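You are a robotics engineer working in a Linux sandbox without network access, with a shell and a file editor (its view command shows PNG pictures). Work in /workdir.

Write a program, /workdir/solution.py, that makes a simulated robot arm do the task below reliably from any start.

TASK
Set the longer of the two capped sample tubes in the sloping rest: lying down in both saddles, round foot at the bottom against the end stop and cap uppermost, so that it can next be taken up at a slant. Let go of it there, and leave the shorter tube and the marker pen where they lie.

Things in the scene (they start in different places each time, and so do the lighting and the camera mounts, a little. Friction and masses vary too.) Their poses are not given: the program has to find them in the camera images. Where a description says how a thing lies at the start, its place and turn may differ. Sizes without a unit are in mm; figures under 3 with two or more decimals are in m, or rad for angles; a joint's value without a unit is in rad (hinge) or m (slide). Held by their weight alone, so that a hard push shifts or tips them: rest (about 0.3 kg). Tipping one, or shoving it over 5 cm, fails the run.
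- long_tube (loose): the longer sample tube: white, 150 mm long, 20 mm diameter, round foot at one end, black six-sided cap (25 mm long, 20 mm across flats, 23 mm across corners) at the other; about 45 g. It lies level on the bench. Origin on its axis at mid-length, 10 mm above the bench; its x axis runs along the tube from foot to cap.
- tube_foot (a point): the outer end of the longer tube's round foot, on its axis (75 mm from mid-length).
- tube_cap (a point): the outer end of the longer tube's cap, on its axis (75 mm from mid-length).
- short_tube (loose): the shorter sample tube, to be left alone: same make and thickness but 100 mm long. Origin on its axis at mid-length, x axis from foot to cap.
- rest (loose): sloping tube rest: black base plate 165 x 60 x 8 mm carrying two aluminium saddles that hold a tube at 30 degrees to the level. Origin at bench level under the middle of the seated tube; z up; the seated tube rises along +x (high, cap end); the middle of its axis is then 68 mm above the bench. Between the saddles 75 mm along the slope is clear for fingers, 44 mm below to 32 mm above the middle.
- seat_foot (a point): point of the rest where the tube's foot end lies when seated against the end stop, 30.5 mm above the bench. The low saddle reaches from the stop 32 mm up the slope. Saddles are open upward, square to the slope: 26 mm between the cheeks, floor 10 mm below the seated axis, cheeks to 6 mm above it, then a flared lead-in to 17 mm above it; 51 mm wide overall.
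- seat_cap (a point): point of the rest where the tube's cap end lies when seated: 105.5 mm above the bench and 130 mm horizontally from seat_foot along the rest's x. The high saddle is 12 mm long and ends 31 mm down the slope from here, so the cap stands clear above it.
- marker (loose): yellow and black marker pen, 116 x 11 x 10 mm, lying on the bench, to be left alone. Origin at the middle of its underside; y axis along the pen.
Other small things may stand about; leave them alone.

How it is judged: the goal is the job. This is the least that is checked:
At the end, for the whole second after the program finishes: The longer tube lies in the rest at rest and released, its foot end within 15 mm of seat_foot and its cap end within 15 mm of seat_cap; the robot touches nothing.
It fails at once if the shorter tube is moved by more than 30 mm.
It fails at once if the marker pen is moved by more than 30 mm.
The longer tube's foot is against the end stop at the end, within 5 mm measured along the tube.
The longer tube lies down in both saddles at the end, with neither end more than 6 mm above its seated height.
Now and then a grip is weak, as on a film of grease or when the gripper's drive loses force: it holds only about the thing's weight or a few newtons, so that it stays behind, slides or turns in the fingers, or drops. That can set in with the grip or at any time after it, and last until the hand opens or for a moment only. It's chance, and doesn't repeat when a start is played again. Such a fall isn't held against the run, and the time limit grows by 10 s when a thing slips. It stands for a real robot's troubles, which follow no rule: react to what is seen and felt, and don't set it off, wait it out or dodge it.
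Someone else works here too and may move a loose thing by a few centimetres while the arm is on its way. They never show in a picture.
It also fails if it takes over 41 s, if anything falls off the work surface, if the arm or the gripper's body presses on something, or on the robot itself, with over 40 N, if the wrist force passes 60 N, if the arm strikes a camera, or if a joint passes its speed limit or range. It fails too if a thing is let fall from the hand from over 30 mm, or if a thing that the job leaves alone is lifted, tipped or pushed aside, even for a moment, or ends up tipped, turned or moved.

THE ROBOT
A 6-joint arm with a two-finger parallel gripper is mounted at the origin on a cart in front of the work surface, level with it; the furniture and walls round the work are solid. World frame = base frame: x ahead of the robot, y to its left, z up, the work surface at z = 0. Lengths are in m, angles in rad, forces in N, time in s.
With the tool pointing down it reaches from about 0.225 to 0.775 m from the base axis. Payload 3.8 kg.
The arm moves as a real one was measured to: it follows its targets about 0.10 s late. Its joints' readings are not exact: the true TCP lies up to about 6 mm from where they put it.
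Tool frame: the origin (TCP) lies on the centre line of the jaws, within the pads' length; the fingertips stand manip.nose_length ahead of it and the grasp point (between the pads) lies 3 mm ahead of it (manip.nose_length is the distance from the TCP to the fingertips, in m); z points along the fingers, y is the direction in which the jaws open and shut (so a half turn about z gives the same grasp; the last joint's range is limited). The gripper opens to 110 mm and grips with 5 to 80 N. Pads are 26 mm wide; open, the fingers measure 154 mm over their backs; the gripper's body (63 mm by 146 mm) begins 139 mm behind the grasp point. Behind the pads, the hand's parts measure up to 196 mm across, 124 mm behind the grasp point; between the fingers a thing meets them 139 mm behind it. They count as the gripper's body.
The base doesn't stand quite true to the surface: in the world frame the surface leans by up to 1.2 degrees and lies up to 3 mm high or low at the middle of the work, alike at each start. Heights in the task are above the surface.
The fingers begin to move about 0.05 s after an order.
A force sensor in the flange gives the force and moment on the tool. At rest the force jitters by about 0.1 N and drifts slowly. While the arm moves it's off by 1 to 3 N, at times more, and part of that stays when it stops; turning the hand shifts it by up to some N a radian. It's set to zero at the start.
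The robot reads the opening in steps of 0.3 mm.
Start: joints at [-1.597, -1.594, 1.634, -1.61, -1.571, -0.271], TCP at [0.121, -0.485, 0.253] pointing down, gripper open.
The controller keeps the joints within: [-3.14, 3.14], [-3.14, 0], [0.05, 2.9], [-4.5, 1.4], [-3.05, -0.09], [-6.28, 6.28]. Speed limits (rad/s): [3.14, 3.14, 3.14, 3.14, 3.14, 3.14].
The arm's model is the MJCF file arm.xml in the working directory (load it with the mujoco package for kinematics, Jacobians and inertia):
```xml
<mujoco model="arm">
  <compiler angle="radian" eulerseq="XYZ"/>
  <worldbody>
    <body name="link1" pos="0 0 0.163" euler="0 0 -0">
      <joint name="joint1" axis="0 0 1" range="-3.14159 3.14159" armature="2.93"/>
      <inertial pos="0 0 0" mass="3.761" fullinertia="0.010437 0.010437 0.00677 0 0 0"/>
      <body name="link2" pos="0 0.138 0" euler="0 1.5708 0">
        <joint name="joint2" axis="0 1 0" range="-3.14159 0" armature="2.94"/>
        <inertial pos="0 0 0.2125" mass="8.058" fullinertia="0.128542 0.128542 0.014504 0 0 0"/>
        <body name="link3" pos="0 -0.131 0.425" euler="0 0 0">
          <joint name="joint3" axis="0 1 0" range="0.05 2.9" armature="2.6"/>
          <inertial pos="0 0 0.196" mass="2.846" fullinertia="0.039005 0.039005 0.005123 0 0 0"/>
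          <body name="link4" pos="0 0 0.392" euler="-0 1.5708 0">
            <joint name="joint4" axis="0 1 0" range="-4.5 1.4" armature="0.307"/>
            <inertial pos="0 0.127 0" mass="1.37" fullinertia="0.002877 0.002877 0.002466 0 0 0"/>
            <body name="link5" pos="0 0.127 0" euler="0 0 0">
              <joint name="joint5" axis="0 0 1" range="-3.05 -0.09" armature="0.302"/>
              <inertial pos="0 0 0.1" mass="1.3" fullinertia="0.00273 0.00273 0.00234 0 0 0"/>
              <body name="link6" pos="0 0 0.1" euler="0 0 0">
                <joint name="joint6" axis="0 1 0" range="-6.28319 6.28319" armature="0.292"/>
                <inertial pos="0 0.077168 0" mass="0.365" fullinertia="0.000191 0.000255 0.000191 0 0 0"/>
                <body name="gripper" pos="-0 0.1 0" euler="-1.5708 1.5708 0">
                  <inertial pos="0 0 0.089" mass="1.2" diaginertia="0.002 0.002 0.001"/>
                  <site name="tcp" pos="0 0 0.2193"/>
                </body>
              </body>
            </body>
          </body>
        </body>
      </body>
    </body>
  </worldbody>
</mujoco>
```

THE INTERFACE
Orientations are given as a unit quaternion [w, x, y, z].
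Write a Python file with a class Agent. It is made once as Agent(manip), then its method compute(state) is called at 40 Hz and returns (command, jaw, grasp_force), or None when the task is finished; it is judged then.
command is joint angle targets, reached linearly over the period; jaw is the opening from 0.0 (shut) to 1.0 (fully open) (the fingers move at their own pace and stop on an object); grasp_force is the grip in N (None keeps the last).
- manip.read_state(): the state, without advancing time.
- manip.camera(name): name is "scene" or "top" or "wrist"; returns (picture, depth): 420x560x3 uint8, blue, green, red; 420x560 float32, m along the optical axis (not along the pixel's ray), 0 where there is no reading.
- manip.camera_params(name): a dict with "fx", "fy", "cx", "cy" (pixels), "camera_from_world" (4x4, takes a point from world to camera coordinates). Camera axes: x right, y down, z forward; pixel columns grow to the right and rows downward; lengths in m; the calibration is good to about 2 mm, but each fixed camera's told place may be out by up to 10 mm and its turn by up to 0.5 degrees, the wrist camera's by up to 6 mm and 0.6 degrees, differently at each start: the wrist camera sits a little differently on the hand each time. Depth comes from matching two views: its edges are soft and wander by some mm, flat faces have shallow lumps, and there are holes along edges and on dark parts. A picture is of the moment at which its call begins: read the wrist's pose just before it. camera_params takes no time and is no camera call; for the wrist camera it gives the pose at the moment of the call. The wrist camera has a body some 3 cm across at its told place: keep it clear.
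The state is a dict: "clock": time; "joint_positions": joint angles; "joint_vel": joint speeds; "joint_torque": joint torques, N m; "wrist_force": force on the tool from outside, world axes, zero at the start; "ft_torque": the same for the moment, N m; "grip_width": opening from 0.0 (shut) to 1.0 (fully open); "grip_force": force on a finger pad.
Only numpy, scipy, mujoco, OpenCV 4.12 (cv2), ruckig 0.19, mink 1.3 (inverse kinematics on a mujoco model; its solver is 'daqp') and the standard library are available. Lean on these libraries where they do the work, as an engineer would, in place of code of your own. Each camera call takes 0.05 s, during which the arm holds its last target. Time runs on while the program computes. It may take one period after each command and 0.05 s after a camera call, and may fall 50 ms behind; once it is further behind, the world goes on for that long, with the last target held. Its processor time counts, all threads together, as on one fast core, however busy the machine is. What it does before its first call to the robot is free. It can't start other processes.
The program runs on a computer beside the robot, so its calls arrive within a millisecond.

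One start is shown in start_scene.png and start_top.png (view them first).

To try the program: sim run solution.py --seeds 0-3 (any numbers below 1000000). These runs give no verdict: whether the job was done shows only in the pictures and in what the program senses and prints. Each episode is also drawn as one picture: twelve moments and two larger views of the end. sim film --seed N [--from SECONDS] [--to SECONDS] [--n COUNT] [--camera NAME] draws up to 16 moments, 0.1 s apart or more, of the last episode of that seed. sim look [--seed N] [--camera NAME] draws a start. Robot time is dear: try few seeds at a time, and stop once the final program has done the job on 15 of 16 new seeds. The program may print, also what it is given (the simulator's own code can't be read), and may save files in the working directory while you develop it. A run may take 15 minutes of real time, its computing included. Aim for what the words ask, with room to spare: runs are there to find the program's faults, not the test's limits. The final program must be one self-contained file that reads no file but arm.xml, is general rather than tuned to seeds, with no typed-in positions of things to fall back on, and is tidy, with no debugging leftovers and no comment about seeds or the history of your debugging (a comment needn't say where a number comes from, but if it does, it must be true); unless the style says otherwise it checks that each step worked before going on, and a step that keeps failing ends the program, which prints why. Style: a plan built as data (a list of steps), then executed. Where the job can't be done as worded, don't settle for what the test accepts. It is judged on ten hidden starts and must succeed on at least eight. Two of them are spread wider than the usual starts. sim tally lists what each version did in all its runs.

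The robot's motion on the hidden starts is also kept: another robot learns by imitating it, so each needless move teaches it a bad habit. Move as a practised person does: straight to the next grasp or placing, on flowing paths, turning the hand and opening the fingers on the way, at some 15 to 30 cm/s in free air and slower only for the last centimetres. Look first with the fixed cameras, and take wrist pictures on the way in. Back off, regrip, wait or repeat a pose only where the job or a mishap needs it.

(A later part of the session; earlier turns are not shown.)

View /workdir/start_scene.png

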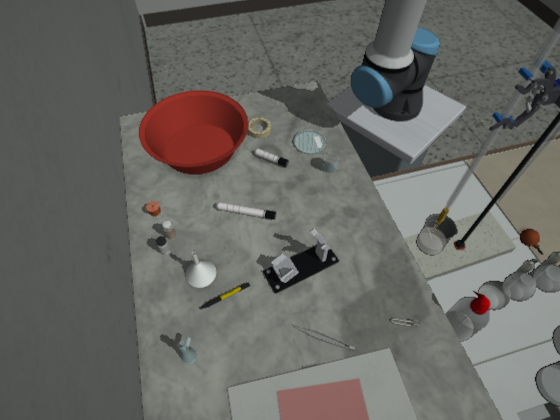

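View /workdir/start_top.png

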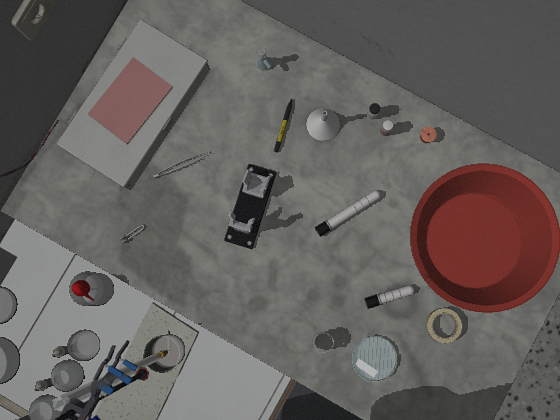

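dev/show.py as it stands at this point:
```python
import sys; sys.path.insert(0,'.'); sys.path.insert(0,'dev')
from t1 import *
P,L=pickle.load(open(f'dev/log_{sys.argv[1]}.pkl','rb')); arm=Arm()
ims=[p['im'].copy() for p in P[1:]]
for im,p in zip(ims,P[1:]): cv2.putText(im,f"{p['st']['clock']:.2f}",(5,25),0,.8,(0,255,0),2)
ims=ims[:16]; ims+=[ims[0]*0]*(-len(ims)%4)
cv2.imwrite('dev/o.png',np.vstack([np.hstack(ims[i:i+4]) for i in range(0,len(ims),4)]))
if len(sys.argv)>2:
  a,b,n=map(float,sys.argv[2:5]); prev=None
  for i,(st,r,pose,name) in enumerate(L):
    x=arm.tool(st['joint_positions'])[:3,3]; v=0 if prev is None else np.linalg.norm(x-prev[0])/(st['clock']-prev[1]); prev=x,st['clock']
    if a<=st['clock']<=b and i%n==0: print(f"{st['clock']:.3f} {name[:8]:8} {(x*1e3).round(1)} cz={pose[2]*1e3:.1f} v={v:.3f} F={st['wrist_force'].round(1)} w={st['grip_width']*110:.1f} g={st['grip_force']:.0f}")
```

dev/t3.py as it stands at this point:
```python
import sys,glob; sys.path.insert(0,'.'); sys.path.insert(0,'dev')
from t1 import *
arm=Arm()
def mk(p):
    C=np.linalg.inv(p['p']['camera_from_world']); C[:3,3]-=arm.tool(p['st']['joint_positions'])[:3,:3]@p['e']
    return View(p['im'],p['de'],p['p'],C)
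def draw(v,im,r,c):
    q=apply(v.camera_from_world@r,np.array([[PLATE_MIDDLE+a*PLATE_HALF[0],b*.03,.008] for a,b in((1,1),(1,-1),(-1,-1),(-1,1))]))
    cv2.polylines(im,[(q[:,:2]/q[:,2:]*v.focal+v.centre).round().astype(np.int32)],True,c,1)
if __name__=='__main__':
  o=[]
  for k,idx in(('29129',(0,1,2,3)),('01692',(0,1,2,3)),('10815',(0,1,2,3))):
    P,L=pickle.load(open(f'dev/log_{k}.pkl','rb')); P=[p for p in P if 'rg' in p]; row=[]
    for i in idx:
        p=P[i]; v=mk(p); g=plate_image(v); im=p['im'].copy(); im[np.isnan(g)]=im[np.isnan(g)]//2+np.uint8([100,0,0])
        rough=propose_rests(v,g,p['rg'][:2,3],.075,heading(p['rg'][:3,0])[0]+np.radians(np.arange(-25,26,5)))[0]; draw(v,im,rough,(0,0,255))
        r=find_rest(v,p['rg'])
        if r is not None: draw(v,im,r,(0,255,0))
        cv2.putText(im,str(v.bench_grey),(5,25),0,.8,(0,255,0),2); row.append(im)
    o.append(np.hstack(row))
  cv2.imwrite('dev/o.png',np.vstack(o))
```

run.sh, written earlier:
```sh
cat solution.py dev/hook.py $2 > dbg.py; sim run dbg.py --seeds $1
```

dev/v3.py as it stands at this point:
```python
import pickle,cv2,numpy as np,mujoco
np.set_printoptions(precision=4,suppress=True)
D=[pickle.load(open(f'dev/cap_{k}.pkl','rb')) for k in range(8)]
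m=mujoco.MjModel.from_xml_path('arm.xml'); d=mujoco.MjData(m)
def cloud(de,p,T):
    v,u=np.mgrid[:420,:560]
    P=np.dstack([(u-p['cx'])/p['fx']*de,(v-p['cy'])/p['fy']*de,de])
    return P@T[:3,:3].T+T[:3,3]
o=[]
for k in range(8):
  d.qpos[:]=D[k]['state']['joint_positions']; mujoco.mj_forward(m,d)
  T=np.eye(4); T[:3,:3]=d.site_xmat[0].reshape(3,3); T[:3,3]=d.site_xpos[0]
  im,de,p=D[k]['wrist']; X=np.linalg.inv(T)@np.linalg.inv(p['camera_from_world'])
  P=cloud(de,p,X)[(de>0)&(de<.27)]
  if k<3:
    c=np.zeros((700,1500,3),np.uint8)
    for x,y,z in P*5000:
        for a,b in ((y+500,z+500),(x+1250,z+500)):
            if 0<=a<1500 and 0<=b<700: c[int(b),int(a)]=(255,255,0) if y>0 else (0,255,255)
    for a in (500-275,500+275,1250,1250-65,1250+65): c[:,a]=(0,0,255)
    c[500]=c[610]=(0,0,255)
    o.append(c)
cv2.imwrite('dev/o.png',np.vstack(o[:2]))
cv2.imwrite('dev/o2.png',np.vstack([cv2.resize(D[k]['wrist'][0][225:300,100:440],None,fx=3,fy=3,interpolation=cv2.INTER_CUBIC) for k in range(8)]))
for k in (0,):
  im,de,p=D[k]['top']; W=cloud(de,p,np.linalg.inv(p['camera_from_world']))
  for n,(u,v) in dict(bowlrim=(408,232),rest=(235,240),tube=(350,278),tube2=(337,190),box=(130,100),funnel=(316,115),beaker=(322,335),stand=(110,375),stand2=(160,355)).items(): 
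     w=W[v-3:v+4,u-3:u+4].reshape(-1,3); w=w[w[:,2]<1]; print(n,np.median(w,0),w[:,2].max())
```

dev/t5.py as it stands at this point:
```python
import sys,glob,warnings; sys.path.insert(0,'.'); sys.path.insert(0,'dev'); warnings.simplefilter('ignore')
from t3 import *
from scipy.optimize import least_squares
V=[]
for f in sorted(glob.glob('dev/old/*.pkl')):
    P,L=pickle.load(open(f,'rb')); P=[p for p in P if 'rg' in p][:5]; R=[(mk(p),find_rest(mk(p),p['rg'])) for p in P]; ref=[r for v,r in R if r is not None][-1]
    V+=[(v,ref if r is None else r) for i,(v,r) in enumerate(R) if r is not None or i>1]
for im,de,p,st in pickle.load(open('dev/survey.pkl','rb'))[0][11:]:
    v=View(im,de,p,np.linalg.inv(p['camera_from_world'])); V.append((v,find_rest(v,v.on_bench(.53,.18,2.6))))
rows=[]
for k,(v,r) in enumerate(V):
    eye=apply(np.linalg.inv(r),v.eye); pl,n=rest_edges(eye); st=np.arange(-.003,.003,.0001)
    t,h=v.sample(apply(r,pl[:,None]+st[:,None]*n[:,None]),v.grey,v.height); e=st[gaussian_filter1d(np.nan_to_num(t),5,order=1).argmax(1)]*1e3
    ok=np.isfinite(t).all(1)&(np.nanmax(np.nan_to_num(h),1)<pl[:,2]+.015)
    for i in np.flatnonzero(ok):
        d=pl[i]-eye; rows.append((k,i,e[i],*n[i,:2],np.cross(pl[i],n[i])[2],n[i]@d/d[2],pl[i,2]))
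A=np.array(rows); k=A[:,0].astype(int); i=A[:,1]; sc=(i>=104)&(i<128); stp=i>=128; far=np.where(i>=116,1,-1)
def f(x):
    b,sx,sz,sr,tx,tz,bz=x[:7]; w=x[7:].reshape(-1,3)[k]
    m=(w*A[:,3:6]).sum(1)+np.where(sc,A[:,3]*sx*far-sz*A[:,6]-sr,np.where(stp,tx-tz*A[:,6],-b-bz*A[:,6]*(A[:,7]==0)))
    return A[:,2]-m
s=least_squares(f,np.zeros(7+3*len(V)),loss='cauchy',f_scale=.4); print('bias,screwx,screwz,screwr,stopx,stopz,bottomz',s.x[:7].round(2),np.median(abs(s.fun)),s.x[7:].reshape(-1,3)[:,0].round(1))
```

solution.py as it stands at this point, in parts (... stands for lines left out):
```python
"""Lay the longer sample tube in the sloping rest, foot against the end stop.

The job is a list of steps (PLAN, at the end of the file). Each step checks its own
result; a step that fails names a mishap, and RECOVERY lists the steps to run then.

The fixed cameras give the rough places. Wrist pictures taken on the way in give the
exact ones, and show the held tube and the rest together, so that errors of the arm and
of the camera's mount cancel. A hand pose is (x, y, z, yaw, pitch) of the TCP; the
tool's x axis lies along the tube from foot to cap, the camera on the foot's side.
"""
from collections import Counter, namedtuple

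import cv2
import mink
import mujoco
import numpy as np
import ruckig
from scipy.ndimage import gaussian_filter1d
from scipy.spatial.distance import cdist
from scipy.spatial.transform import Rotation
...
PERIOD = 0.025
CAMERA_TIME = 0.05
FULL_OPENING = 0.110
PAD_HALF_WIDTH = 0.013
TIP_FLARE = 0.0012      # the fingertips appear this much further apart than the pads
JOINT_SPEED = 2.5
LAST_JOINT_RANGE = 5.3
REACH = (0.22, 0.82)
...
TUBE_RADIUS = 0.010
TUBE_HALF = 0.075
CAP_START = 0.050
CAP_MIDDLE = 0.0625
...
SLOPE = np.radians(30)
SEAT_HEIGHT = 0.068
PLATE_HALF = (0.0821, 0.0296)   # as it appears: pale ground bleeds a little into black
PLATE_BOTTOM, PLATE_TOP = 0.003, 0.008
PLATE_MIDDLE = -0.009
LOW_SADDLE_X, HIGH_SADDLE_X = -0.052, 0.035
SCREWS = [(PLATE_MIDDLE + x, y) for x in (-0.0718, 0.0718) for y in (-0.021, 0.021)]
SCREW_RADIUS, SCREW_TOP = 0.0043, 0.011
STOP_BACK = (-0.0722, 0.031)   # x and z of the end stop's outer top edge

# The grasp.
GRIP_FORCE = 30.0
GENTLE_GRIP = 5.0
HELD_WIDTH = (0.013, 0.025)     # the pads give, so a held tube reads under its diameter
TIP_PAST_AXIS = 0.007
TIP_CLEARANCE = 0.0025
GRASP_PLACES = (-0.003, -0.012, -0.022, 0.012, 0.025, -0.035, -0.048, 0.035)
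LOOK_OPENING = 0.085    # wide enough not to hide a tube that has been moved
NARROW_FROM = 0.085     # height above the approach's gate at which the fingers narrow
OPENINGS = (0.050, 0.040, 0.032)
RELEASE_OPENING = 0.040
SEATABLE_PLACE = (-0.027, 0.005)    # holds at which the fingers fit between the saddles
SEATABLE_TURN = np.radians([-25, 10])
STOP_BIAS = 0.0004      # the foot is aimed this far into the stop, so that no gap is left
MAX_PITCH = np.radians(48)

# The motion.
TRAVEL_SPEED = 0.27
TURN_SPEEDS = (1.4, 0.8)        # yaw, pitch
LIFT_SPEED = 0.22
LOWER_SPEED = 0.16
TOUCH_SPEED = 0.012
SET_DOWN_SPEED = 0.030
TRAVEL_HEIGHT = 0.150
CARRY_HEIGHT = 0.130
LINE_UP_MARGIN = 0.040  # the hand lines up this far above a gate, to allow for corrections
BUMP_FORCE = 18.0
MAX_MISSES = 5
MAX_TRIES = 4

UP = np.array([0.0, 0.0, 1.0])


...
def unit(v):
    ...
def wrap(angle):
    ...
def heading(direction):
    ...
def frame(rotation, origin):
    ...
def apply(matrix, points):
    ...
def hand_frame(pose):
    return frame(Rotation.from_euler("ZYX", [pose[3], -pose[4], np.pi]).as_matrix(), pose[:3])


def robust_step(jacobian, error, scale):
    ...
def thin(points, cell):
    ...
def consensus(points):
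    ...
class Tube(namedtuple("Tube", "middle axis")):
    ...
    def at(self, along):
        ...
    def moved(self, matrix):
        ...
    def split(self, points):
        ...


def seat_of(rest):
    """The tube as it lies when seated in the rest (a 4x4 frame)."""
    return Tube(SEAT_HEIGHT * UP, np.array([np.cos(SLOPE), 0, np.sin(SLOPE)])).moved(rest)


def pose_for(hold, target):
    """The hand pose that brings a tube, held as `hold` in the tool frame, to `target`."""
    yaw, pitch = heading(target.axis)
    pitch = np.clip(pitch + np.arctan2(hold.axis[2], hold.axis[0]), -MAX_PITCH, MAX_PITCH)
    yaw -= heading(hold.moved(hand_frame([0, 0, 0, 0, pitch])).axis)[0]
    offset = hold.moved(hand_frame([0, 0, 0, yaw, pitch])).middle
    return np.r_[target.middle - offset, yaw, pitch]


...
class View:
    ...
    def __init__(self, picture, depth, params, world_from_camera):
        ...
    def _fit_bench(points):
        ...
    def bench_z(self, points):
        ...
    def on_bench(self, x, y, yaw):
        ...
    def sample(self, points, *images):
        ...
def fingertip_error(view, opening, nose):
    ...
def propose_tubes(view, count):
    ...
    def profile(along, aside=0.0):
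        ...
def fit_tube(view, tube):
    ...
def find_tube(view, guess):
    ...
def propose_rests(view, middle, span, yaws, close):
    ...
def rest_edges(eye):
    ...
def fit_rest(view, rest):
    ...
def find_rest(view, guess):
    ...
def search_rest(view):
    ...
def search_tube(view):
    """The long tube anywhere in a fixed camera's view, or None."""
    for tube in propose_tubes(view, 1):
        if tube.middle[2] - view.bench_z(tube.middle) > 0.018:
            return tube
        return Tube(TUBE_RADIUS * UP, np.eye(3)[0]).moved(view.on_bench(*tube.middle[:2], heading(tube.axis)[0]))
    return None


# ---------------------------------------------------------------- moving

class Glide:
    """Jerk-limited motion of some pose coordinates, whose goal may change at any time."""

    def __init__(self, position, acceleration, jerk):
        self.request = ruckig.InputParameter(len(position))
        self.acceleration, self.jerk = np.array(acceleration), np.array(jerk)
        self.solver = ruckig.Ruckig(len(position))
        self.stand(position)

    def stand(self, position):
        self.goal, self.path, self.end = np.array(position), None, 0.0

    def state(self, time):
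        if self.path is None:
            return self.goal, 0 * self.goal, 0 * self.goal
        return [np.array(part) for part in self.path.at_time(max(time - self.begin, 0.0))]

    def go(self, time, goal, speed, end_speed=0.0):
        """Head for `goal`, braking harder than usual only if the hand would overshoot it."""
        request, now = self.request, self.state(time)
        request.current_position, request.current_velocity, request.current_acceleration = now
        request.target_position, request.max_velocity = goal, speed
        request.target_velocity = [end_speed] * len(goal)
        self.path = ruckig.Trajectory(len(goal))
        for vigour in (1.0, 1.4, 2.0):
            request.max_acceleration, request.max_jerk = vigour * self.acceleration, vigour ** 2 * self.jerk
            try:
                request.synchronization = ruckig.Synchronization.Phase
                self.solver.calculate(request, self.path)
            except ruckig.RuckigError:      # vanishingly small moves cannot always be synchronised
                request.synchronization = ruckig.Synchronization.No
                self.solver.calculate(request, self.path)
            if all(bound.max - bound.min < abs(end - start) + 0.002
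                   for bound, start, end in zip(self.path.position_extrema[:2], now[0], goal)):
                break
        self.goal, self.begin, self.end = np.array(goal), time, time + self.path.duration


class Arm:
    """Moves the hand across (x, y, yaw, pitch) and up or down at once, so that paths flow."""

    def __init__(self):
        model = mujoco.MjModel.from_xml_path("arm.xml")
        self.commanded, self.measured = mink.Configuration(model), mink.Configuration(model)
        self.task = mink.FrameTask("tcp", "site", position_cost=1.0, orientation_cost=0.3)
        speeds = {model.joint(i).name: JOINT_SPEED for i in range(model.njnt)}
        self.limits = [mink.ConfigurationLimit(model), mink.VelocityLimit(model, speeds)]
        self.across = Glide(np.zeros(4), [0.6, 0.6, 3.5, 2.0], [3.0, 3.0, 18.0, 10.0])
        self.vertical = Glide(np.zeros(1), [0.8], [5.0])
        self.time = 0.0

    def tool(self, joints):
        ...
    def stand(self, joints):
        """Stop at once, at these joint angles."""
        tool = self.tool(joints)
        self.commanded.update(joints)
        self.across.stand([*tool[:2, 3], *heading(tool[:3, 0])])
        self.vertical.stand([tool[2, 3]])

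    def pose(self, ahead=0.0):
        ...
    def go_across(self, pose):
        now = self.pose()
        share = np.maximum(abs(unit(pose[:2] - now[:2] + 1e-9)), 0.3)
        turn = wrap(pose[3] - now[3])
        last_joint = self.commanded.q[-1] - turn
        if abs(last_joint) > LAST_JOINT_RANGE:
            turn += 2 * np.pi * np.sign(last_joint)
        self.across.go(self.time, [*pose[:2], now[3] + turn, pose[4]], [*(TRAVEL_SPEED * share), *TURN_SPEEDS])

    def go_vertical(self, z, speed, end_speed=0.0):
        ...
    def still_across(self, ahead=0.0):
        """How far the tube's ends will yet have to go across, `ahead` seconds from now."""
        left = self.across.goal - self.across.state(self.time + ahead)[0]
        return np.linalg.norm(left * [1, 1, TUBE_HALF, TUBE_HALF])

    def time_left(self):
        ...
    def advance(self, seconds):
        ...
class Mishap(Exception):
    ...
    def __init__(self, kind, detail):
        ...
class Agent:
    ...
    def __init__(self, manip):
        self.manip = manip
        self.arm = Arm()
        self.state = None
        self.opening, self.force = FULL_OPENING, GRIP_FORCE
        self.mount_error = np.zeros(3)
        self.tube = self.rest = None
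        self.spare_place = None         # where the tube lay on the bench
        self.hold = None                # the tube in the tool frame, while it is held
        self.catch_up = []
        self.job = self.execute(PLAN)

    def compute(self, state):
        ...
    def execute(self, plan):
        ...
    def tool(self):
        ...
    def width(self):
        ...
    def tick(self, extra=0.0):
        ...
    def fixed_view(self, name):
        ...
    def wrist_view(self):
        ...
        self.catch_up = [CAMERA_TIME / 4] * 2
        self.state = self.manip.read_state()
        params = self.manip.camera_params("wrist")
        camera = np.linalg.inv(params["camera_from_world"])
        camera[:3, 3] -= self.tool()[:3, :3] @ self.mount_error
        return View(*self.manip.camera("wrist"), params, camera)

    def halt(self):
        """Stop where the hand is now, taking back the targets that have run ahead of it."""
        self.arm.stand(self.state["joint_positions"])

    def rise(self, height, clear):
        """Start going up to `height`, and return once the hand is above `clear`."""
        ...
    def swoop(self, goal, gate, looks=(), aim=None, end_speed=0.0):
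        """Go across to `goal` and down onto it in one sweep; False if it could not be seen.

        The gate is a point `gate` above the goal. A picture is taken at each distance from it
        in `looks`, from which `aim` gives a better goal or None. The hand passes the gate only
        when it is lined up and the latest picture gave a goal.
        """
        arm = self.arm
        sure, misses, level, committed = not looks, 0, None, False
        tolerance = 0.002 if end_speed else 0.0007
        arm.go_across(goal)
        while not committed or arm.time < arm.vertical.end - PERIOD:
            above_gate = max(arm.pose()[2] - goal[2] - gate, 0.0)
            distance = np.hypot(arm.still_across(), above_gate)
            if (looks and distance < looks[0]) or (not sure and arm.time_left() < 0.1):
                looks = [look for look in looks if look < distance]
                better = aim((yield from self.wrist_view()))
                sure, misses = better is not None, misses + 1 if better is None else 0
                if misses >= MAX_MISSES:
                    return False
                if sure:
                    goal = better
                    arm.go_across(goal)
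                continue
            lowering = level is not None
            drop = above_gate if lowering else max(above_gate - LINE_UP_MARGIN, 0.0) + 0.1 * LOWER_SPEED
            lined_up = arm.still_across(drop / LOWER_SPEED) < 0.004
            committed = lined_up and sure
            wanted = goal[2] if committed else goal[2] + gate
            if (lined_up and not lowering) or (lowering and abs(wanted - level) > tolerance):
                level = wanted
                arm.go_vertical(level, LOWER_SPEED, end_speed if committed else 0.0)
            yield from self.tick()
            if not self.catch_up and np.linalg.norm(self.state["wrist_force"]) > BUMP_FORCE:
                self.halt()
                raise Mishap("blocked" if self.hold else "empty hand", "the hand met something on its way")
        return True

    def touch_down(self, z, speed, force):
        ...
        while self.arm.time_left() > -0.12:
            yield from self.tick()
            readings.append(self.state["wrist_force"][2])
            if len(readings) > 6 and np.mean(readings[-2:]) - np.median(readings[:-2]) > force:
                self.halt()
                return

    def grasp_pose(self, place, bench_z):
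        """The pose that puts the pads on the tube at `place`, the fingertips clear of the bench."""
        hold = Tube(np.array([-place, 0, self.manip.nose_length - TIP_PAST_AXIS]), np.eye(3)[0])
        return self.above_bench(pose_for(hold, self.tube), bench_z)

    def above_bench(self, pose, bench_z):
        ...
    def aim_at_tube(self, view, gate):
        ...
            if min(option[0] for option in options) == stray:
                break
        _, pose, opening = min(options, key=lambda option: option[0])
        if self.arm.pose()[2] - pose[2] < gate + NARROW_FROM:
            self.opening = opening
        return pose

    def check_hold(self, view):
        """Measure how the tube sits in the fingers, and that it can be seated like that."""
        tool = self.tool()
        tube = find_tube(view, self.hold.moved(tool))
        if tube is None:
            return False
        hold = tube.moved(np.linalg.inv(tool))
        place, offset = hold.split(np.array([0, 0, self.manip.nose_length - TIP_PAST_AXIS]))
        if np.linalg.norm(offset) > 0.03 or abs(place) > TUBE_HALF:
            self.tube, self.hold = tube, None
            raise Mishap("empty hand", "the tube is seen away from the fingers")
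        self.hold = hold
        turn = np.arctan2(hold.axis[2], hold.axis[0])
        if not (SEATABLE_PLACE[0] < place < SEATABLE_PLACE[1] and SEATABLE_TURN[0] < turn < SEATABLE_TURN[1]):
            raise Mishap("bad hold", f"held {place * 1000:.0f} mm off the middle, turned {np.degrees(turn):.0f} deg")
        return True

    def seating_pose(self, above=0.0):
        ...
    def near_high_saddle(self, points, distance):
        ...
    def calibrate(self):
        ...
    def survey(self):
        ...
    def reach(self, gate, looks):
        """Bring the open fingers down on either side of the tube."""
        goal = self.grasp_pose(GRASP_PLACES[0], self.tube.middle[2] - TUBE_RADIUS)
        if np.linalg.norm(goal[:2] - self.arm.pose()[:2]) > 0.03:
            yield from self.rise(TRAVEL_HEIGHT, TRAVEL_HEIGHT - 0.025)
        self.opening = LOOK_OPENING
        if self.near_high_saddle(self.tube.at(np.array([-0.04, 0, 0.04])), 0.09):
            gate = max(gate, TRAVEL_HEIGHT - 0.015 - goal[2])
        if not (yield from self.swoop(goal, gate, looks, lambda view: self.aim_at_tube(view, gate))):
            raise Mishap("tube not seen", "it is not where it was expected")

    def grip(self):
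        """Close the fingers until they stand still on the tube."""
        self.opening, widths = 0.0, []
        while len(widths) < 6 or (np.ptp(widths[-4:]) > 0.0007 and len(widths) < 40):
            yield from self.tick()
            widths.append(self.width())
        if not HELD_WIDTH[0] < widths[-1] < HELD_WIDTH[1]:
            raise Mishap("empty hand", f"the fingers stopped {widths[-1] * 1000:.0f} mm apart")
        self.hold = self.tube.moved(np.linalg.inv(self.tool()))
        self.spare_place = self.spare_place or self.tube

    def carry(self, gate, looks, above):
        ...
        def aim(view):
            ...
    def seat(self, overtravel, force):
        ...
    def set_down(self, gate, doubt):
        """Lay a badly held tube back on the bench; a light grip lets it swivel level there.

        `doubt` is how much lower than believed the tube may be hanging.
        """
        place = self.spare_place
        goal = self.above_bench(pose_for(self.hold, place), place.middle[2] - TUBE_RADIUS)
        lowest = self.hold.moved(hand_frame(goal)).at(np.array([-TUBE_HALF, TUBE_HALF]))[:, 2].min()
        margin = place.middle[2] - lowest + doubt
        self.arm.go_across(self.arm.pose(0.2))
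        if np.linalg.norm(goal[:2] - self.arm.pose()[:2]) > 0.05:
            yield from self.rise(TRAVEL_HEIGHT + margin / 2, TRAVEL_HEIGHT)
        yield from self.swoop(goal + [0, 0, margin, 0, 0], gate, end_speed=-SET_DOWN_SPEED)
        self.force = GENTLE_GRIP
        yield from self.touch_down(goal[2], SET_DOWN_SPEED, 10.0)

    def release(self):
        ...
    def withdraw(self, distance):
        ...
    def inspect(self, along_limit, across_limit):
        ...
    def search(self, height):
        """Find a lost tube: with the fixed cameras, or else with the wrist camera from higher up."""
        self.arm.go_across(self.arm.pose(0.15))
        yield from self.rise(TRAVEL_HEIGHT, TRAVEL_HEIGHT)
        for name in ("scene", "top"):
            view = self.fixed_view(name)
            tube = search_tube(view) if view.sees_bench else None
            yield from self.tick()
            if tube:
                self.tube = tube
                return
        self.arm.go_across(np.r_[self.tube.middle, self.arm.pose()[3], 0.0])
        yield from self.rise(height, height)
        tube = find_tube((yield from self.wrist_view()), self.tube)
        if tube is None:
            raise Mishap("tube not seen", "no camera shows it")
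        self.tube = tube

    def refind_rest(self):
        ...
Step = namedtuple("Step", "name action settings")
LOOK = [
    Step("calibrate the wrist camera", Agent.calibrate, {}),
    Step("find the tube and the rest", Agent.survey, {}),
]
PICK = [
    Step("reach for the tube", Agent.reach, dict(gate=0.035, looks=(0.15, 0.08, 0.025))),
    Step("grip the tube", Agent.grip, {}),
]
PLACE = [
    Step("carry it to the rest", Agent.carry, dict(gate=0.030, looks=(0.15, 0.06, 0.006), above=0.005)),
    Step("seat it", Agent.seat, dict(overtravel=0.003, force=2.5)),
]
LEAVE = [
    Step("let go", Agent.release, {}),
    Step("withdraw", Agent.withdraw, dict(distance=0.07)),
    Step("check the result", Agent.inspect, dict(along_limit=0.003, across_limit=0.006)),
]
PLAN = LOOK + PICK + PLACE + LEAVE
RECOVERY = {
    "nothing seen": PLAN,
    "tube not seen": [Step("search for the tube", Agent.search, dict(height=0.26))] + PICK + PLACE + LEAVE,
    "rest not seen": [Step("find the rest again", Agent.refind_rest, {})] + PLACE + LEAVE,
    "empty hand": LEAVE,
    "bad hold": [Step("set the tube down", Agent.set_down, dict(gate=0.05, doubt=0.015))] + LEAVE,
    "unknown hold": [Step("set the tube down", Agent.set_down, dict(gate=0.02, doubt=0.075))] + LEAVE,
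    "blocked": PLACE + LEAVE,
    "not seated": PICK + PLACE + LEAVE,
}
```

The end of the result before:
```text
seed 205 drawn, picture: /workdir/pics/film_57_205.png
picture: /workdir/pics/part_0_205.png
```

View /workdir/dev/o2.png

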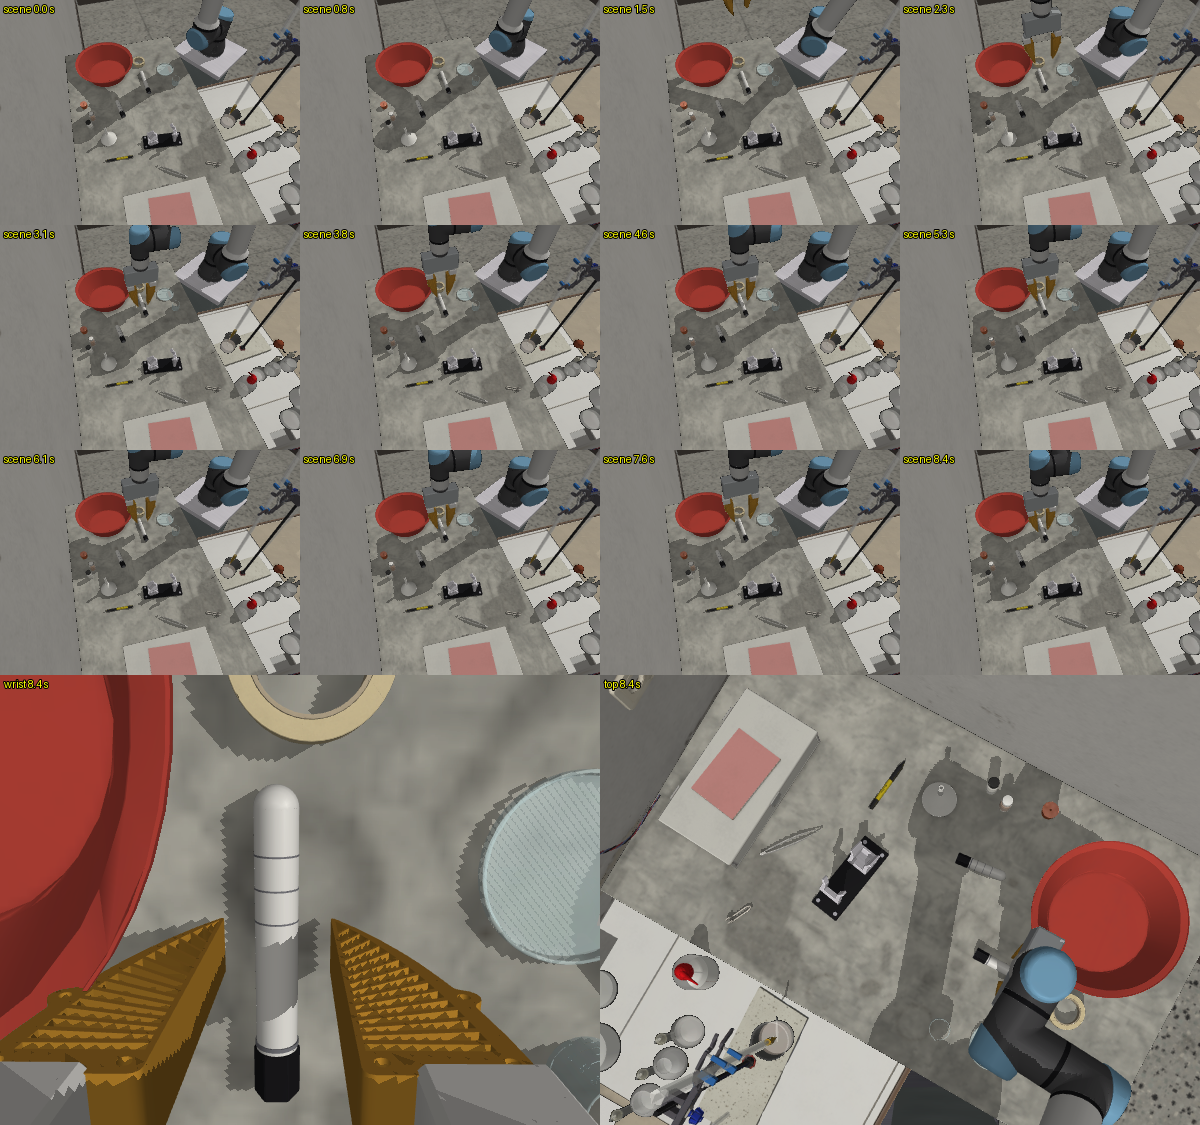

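```bash
cd /workdir; rm -f dev/log_*; sh dev/run.sh 205 | head -22; k=$(ls dev/log_* | sed 's/.*_//;s/.pkl//'); cp dev/log_$k.pkl dev/old/; python dev/show.py $k 2.6 3.4 1; cat > dev/t7.py <<E
import sys,glob; sys.path.insert(0,'.'); sys.path.insert(0,'dev')
from t3 import *
P,L=pickle.load(open('dev/log_$k.pkl','rb')); o=[]
for p in P[3:6]+[P[-1]]:
    v=mk(p); T=arm.tool(p['st']['joint_positions']); tb=find_tube(v,Tube(*p['tg'])) or tb
    F=hand_frame([*(tb.middle+[0,0,.015]),heading(tb.axis)[0],0]); Q=apply(np.linalg.inv(F),v.points[v.valid]); c=np.zeros((560,1000,3),np.uint8)
    for sel,col in((abs(Q[:,0])<.06,(80,80,0)),(abs(Q[:,0])<.02,(0,255,255))):
        q=Q[sel]; a=(q[:,1]*3000+500).astype(int); b=(q[:,2]*3000+450).astype(int); ok=(a>=0)&(a<1000)&(b>=0)&(b<560); c[b[ok],a[ok]]=col
    c[::30,:8]=c[:8,20::30]=(0,0,255); o.append(c)
cv2.imwrite('dev/o2.png',np.vstack([np.hstack(o[:2]),np.hstack(o[2:])]))
E
python dev/t7.py
```

View /workdir/dev/o2.png

```text
seed 205: ran (8.38 s)
  peaks (forces smoothed over 0.04 s; joint_speed as a share of its limit): {'wrist_N': 60.94, 'joint_speed': 0.41}; upsets: ['long_tube was moved 21 mm at 1.9 s']
  printed:
      t=2.08 z=180 tube [ 445.7 -120.3    2.7] [58.8  1.5] 
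      t=2.35 z=136 tube [ 444.8 -120.4    2.2] [59.2  1.3] 
      t=2.67 z=83 tube [ 444.6 -120.8    2.3] [59.2  1.6] 
    3.1 s: 'reach for the tube' failed (empty hand: the hand met something on its way)
      t=3.92 z=95 tube [ 444.9 -120.4    2.4] [59.5  1.5] 
            rest None
    4.0 s: 'check the result' failed (not seated: foot -22.9 mm from the stop, ends within 426.8 mm of the seat's axis)
      t=4.05 z=95 tube [ 444.9 -120.4    2.4] [59.3  1.6] 
      t=4.42 z=80 tube [ 444.6 -120.8    2.3] [59.3  1.5] 
    4.8 s: 'reach for the tube' failed (empty hand: the hand met something on its way)
      t=5.65 z=95 tube [ 444.8 -120.4    2.4] [59.3  1.4] 
            rest None
    5.7 s: 'check the result' failed (not seated: foot -22.6 mm from the stop, ends within 426.9 mm of the seat's axis)
      t=5.78 z=96 tube [ 444.6 -120.8    2.5] [59.5  1.6] 
      t=6.15 z=81 tube [ 444.6 -120.8    2.2] [59.4  1.4] 
    6.5 s: 'reach for the tube' failed (empty hand: the hand met something on its way)
      t=7.38 z=96 tube [ 444.6 -120.8    2.4] [59.9  1.6] 
            rest None
    7.5 s: 'check the result' failed (not seated: foot -23.4 mm from the stop, ends within 427.3 mm of the seat's axis)
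2.600 reach fo [ 443.2 -123.2   95.7] cz=77.9 v=0.164 F=[-0.7 -0.1  0.6] w=42.5 g=0
2.625 reach fo [ 443.2 -123.2   91.7] cz=71.9 v=0.162 F=[-0.4 -0.8  0.8] w=38.2 g=0
2.650 reach fo [ 443.2 -123.2   87.7] cz=65.9 v=0.161 F=[-1.3 -2.1  2.1] w=35.6 g=0
2.675 reach fo [ 443.3 -123.3   83.5] cz=59.9 v=0.168 F=[-1.7 -1.3  1.8] w=34.3 g=0
2.750 reach fo [ 442.9 -123.1   70.7] cz=53.9 v=0.171 F=[-2.4 -0.4 -2.4] w=32.3 g=0
2.775 reach fo [ 442.8 -123.    67.8] cz=49.9 v=0.115 F=[-1.1 -0.7  1.8] w=32.3 g=0
2.800 reach fo [ 443.2 -123.3   64.6] cz=45.9 v=0.131 F=[-0.3 -0.5  1.7] w=35.3 g=0
2.825 reach fo [ 443.3 -123.4   60.6] cz=41.9 v=0.158 F=[ 0.3 -0.8  0.2] w=40.9 g=0
2.850 reach fo [ 443.3 -123.4   56.4] cz=38.1 v=0.170 F=[-0.2 -1.4 -0.1] w=44.5 g=0
2.875 reach fo [ 443.2 -123.5   52.1] cz=34.4 v=0.171 F=[-1.1 -1.7 -1. ] w=46.8 g=0
2.900 reach fo [ 443.1 -123.5   48. ] cz=31.0 v=0.167 F=[-1.3 -0.8 -0.9] w=48.1 g=0
2.925 reach fo [ 443.  -123.6   43.9] cz=27.9 v=0.162 F=[-1.4 -1.8  0.3] w=48.8 g=0
2.950 reach fo [ 442.9 -123.6   40. ] cz=25.3 v=0.156 F=[-1.6 -1.1  0.1] w=49.4 g=0
2.975 reach fo [ 442.9 -123.6   36.3] cz=23.1 v=0.147 F=[-1.8  0.2  0.4] w=49.8 g=1
3.000 reach fo [ 442.8 -123.6   32.9] cz=21.4 v=0.138 F=[-3.8  3.1  3.7] w=49.8 g=3
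3.025 reach fo [ 442.8 -123.4   29.8] cz=20.2 v=0.125 F=[-4.5  5.5  4.8] w=49.8 g=4
3.050 reach fo [ 442.7 -123.2   27.1] cz=19.4 v=0.109 F=[-6.5  9.2 12.2] w=49.8 g=9
3.075 let go   [ 442.9 -122.9   24.9] cz=24.9 v=0.088 F=[-13.6  20.9  26.4] w=49.8 g=17
3.100 withdraw [ 443.  -122.6   23.3] cz=24.9 v=0.065 F=[-18.8  23.6  37.7] w=49.8 g=23
3.125 withdraw [ 443.1 -122.4   22.8] cz=25.0 v=0.021 F=[-17.9  21.6  35.1] w=49.8 g=22
3.150 withdraw [ 443.  -122.1   23.3] cz=25.2 v=0.021 F=[-15.1  18.6  25. ] w=49.8 g=17
3.175 withdraw [ 442.9 -121.9   23.9] cz=25.7 v=0.025 F=[-12.4  15.9  16.6] w=49.8 g=13
3.200 withdraw [ 442.8 -121.8   24.3] cz=26.5 v=0.019 F=[-10.1  14.7  10.9] w=49.8 g=11
3.225 withdraw [ 442.6 -121.8   24.7] cz=27.7 v=0.015 F=[-8.  14.2  7.7] w=49.8 g=10
3.250 withdraw [ 442.5 -121.8   25. ] cz=29.3 v=0.016 F=[-6.  13.7  5.6] w=49.8 g=9
3.275 withdraw [ 442.3 -121.9   25.6] cz=31.5 v=0.022 F=[-4.3 13.3  3.1] w=49.8 g=8
3.300 withdraw [ 442.1 -122.1   26.3] cz=34.1 v=0.032 F=[-3.6 12.8  0.6] w=49.8 g=6
3.325 withdraw [ 441.8 -122.4   27.3] cz=37.3 v=0.044 F=[-2.9 10.5 -1.4] w=49.8 g=5
3.350 withdraw [ 441.6 -122.7   28.8] cz=40.8 v=0.062 F=[-3.4  6.5 -1.4] w=49.8 g=3
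3.375 withdraw [ 441.5 -123.2   30.8] cz=44.8 v=0.082 F=[-2.7  2.2 -1.6] w=50.1 g=2
3.400 withdraw [ 441.4 -123.6   33.3] cz=48.9 v=0.101 F=[-1.9  1.  -1.7] w=50.1 g=2
```

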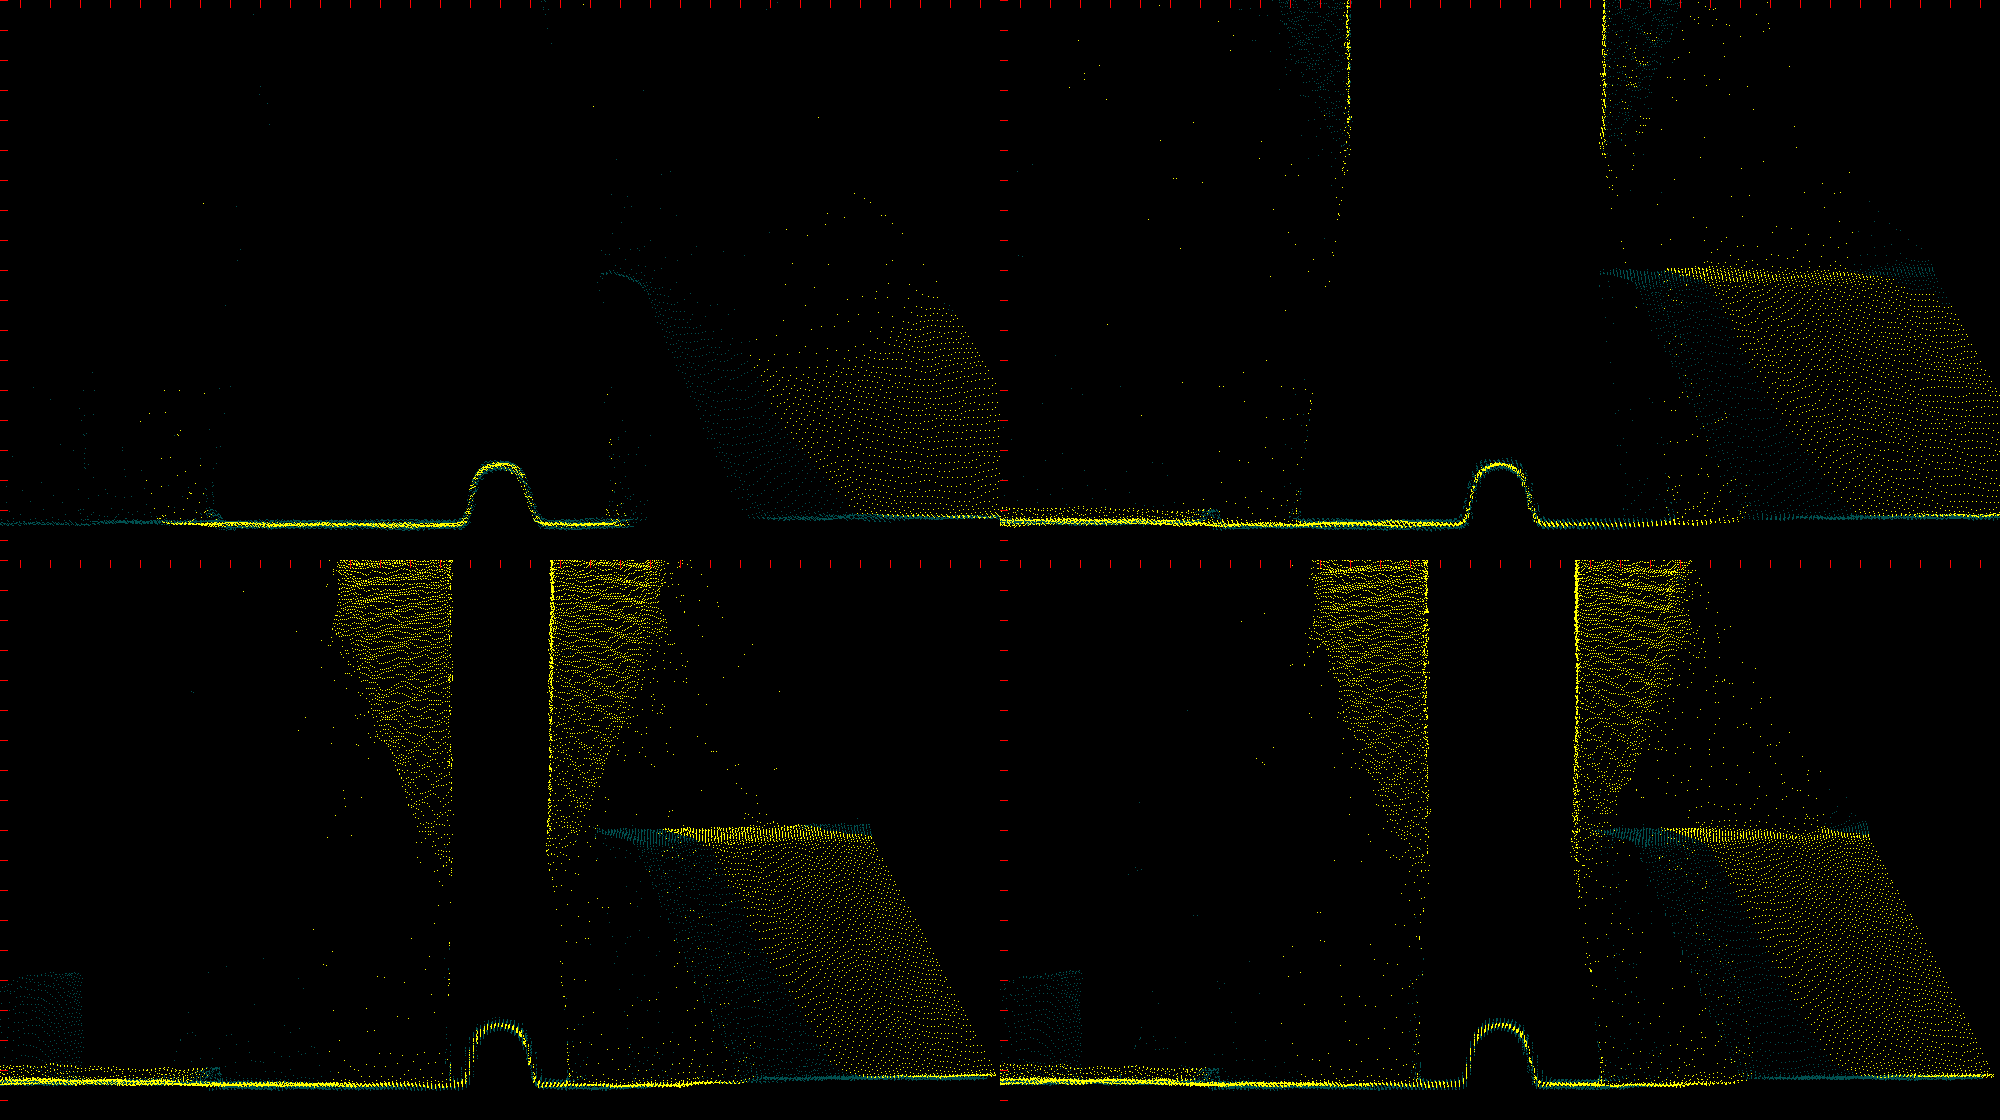

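```bash
cd /workdir; python - <<'E'
s=open('solution.py').read()
def rep(a,b):
    global s
    assert a in s,a
    s=s.replace(a,b)
rep("""A hand pose is (x, y, z, yaw, pitch) of the TCP; the
tool's x axis""","""A hand pose is (x, y, z, yaw, pitch, roll) of the TCP;
the tool's x axis""")
rep("[pose[3], -pose[4], np.pi]","[pose[3], -pose[4], np.pi + pose[5]]")
rep("def pose_for(hold, target):","def pose_for(hold, target, roll=0.0):")
rep("[0, 0, 0, 0, pitch]","[0, 0, 0, 0, pitch, roll]"); rep("[0, 0, 0, yaw, pitch]","[0, 0, 0, yaw, pitch, roll]")
rep("offset, yaw, pitch]","offset, yaw, pitch, roll]")
rep("(x, y, yaw, pitch) and up","(x, y and its three angles) and up")
rep("Glide(np.zeros(4), [0.6, 0.6, 3.5, 2.0], [3.0, 3.0, 18.0, 10.0])","Glide(np.zeros(5), [0.6, 0.6, 3.5, 2.0, 2.0], [3.0, 3.0, 18.0, 10.0, 10.0])")
rep("        self.across.stand([*tool[:2, 3], *heading(tool[:3, 0])])","        self.across.stand([*tool[:2, 3], *heading(tool[:3, 0]), np.arctan2(-tool[2, 1], -tool[2, 2])])")
rep("now[3] + turn, pose[4]]","now[3] + turn, *pose[4:]]")
rep("(1.4, 0.8)        # yaw, pitch","(1.4, 0.8, 0.8)   # yaw, pitch, roll")
rep("[1, 1, TUBE_HALF, TUBE_HALF]","[1, 1, TUBE_HALF, TUBE_HALF, TUBE_HALF]")
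rep("[0, 0, margin, 0, 0]","[0, 0, margin, 0, 0, 0]")
rep("self.arm.pose()[3], 0.0])","self.arm.pose()[3], 0.0, 0.0])")
a=s.index("GRASP_PLACES = "); b=s.index("RELEASE_OPENING =")
s=s[:a]+'''LOOK_OPENING = 0.085    # wide enough not to hide a tube that has been moved
NARROW_FROM = 0.085     # height above the approach's gate at which the fingers narrow
'''+s[b:]
rep("\n# The motion.",'''FINGER_TAPER, FINGER_THICKNESS = 0.52, 0.043    # the fingers are wedges

# Grasps as (place along the tube, opening, roll of the hand), in order of preference.
# Those of the second group only serve to lift the tube out of a tight spot.
GRASPS = [(place, opening, roll)
          for places in ((-0.003, 0.002, -0.012, -0.022), (0.014, 0.028, -0.035, -0.048))
          for opening, roll in ((0.050, 0), (0.040, 0), (0.032, 0), (0.032, 0.14), (0.032, -0.14))
          for place in places]

# The motion.''')
rep("BUMP_FORCE = 18.0","BUMP_FORCE, BUMP_PAD_FORCE = 16.0, 2.5")
rep('''            if not self.catch_up and np.linalg.norm(self.state["wrist_force"]) > BUMP_FORCE:
                self.halt()
''','''            if self.bumped():
                self.halt()
                self.finger_margin += 0.004
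''')
rep('''    def halt(self):''','''    def bumped(self):
        """Whether the hand has met something; the wrist force is unsteady just after a picture."""
        if not self.hold and self.state["grip_force"] > BUMP_PAD_FORCE:
            return True
        return not self.catch_up and np.linalg.norm(self.state["wrist_force"]) > BUMP_FORCE

    def halt(self):''')
rep("        self.catch_up = []\n","        self.tall_things = None         # points of tall obstacles seen during this reach\n        self.finger_margin = 0.006      # grows after a bump\n        self.catch_up = []\n")
a=s.index("    def grasp_pose("); b=s.index("    def check_hold")
s=s[:a]+'''    def grasp_pose(self, grasp, bench_z):
        place, opening, roll = grasp
        hold = Tube(np.array([-place, 0, self.manip.nose_length - TIP_PAST_AXIS]), np.eye(3)[0])
        return self.above_bench(pose_for(hold, self.tube, roll), opening, bench_z)

    def above_bench(self, pose, opening, bench_z):
        """The pose, raised if need be so that no fingertip corner comes too near the bench."""
        dip = abs(hand_frame(pose)[2, :3]) @ [PAD_HALF_WIDTH, opening / 2, self.manip.nose_length]
        pose[2] = max(pose[2], bench_z + dip + TIP_CLEARANCE)
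        return pose

    def obstacles(self, view):
        """Points of other things round the tube; tall ones are remembered, as the fingers hide them."""
        green, red = view.picture[::2, ::2, 1], view.picture[::2, ::2, 2]
        fingers = view.coloured & (green > 0.45 * red) & (view.depth < 0.25)
        fingers = cv2.dilate(fingers.astype(np.uint8), None, iterations=5) > 0
        things = np.r_[view.points[(view.height > 0.004) & ~fingers], self.tall_things]
        along, offset = self.tube.split(things)
        things = things[(abs(along) < 0.1) & (np.linalg.norm(offset, axis=1) > 0.018)
                        & (np.linalg.norm(offset[:, :2], axis=1) < 0.1)]
        self.tall_things = things[things[:, 2] > self.tube.middle[2] + 0.03]
        return things

    def aim_at_tube(self, view, gate):
        """Find the tube, and choose the first grasp at which the fingers meet nothing else."""
        self.opening = LOOK_OPENING
        tube = find_tube(view, self.tube)
        if tube is None:
            return None
        self.tube = tube
        things, options = self.obstacles(view), []
        for grasp in GRASPS:
            pose, opening = self.grasp_pose(grasp, view.bench_z(tube.middle)), grasp[1]
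            x, y, z = apply(np.linalg.inv(hand_frame(pose)), things).T
            behind_tip = self.manip.nose_length - z
            back = opening / 2 + np.minimum(FINGER_TAPER * behind_tip, FINGER_THICKNESS) + self.finger_margin
            hits = np.sum((abs(x) < PAD_HALF_WIDTH + 0.004) & (abs(y) < back)
                          & (behind_tip > -0.001) & (behind_tip < 0.1))
            options.append((hits, pose, opening))
            if hits <= STRAY_POINTS:
                break
        _, pose, opening = min(options, key=lambda option: option[0])
        if self.arm.pose()[2] - pose[2] < gate + NARROW_FROM:
            self.opening = opening
        return pose

'''+s[b:]
rep("FINGER_TAPER, FINGER_THICKNESS = 0","STRAY_POINTS = 5        # this few depth points are noise, not an obstacle\nFINGER_TAPER, FINGER_THICKNESS = 0")
rep('''self.grasp_pose(GRASP_PLACES[0], self.tube.middle[2] - TUBE_RADIUS)
''','''self.grasp_pose(GRASPS[0], self.tube.middle[2] - TUBE_RADIUS)
        self.tall_things = np.zeros((0, 3))
''')
rep('''TRAVEL_HEIGHT - 0.025)
        self.opening = LOOK_OPENING
''','''TRAVEL_HEIGHT - 0.025)
            self.opening = LOOK_OPENING
''')
rep("pose_for(self.hold, place), place.middle","pose_for(self.hold, place), 0.0, place.middle")
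rep("self.spare_place or self.tube\n","self.spare_place or Tube(self.tube.at(-self.hold.middle[0]), self.tube.axis)\n")
rep("# where the tube lay on the bench","# a place on the bench where there is room to grip the tube")
open('solution.py','w').write(s)
E
cat > dev/t8.py <<'E'
import sys,glob,types; sys.path.insert(0,'.'); sys.path.insert(0,'dev')
from t3 import *
p=np.array([.5,.1,.2,1,.3,.14]); a=Arm(); a.stand(np.array([0,-1.3,1.6,-1.87,-1.57,0.])); a.go_across(p); a.go_vertical(.2,.2)
for i in range(200): q=a.advance(.025)
a.stand(q); print(a.pose())
for f in sorted(glob.glob('dev/old/*.pkl')):
    P,L=pickle.load(open(f,'rb')); A=Agent(types.SimpleNamespace(nose_length=.022)); A.tall_things=np.zeros((0,3)); out=[]
    for p in P[3:6]:
        if 'tg' not in p or 'rg' in p: continue
        A.tube=Tube(*p['tg']); A.arm.stand(p['st']['joint_positions']); t=time.time(); g=A.aim_at_tube(mk(p),1.)
        if g is not None: out.append((round(A.opening*1e3),round(A.tube.split(g[:3])[0]*1e3),float(g[5]),round((g[2]-A.tube.middle[2])*1e3),round(time.time()-t,3)))
    print(f[-9:-4],out)
E
python dev/t8.py; awk 'length>120' solution.py; sh dev/run.sh 205
```

```text
[0.5  0.1  0.2  1.   0.3  0.14]
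01412 [(50, -3, 0.0, 15, 0.082), (50, -3, 0.0, 15, 0.035), (50, -3, 0.0, 15, 0.042)]
01692 [(50, -3, 0.0, 15, 0.037), (50, -3, 0.0, 15, 0.03), (50, -3, 0.0, 15, 0.032)]
01964 [(50, -3, 0.0, 15, 0.034), (50, -3, 0.0, 15, 0.04)]
10815 [(50, -3, 0.0, 15, 0.025), (50, -3, 0.0, 15, 0.029), (50, -3, 0.0, 15, 0.025)]
17478 [(50, -3, 0.0, 15, 0.04), (50, -3, 0.0, 15, 0.036), (50, -3, 0.0, 15, 0.037)]
23519 [(50, -3, 0.0, 15, 0.04), (50, -3, 0.0, 15, 0.038)]
29129 [(50, -3, 0.0, 15, 0.027), (50, -3, 0.0, 15, 0.024), (50, -3, 0.0, 15, 0.03)]
35106 [(50, -3, 0.0, 16, 0.025), (50, -3, 0.0, 16, 0.025), (50, -3, 0.0, 15, 0.025)]
35585 [(50, -3, 0.0, 15, 0.046), (50, -3, 0.0, 15, 0.037)]
36136 [(50, -3, 0.0, 16, 0.026), (50, -3, 0.0, 16, 0.03), (50, -3, 0.0, 15, 0.032)]
36483 [(50, -3, 0.0, 15, 0.024), (50, -3, 0.0, 15, 0.025), (50, -3, 0.0, 15, 0.027)]
42389 [(50, -3, 0.0, 16, 0.03), (32, -3, -0.14, 18, 0.049), (32, -3, -0.14, 18, 0.052)]
45981 [(50, -3, 0.0, 16, 0.041), (50, -3, 0.0, 15, 0.022), (50, -3, 0.0, 15, 0.024)]
54345 [(50, -3, 0.0, 16, 0.024), (50, -3, 0.0, 15, 0.025), (50, -3, 0.0, 15, 0.026)]
seed 205: ran (8.85 s)
  peaks (forces smoothed over 0.04 s; joint_speed as a share of its limit): {'wrist_N': 8.33, 'joint_speed': 0.46}; upsets: ['long_tube was moved 21 mm at 1.9 s']
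  printed:
      t=2.08 z=180 tube [ 445.7 -120.3    2.7] [58.8  1.5] 
      t=2.35 z=136 tube [ 444.8 -120.4    2.2] [59.2  1.3] 
      t=2.67 z=83 tube [ 444.5 -120.8    2.4] [59.5  1.5] 
      t=4.88 z=130 tube [550.2  62.3 113.7] [106.5  18.3] hold [ 2.3 -0.1 18. ] [ 0.1 -0.2]
            rest [624.3 185.6  -0.4] [140.1   0.4]
      t=5.20 z=130 tube [590.  135.1 114.6] [125.6  24.7] hold [ 2.3 -0.1 18. ] [-0.1 -0.2]
            rest [623.7 185.9  -0.9] [140.2   0.3]
      t=5.65 z=123 tube [623.9 184.1 108.8] [140.4  29.9] hold [ 2.3 -0.1 18.1] [ 0.2 -0.1]
            rest [623.5 185.7  -0.9] [139.8   0.2]
      t=7.47 z=141 tube [622.5 185.2  67.3] [140.6  30.3] 
            rest [623.6 185.9  -0.7] [139.8   0.2]
    foot 0.6 mm from the stop, ends within 0.8 mm of the seat's axis
    7.5 s: the tube lies in the rest.
    log 42389 mount [-4.2  1.8 -2.2]
seed 205 drawn, picture: /workdir/pics/film_59_205.png
1 run
```

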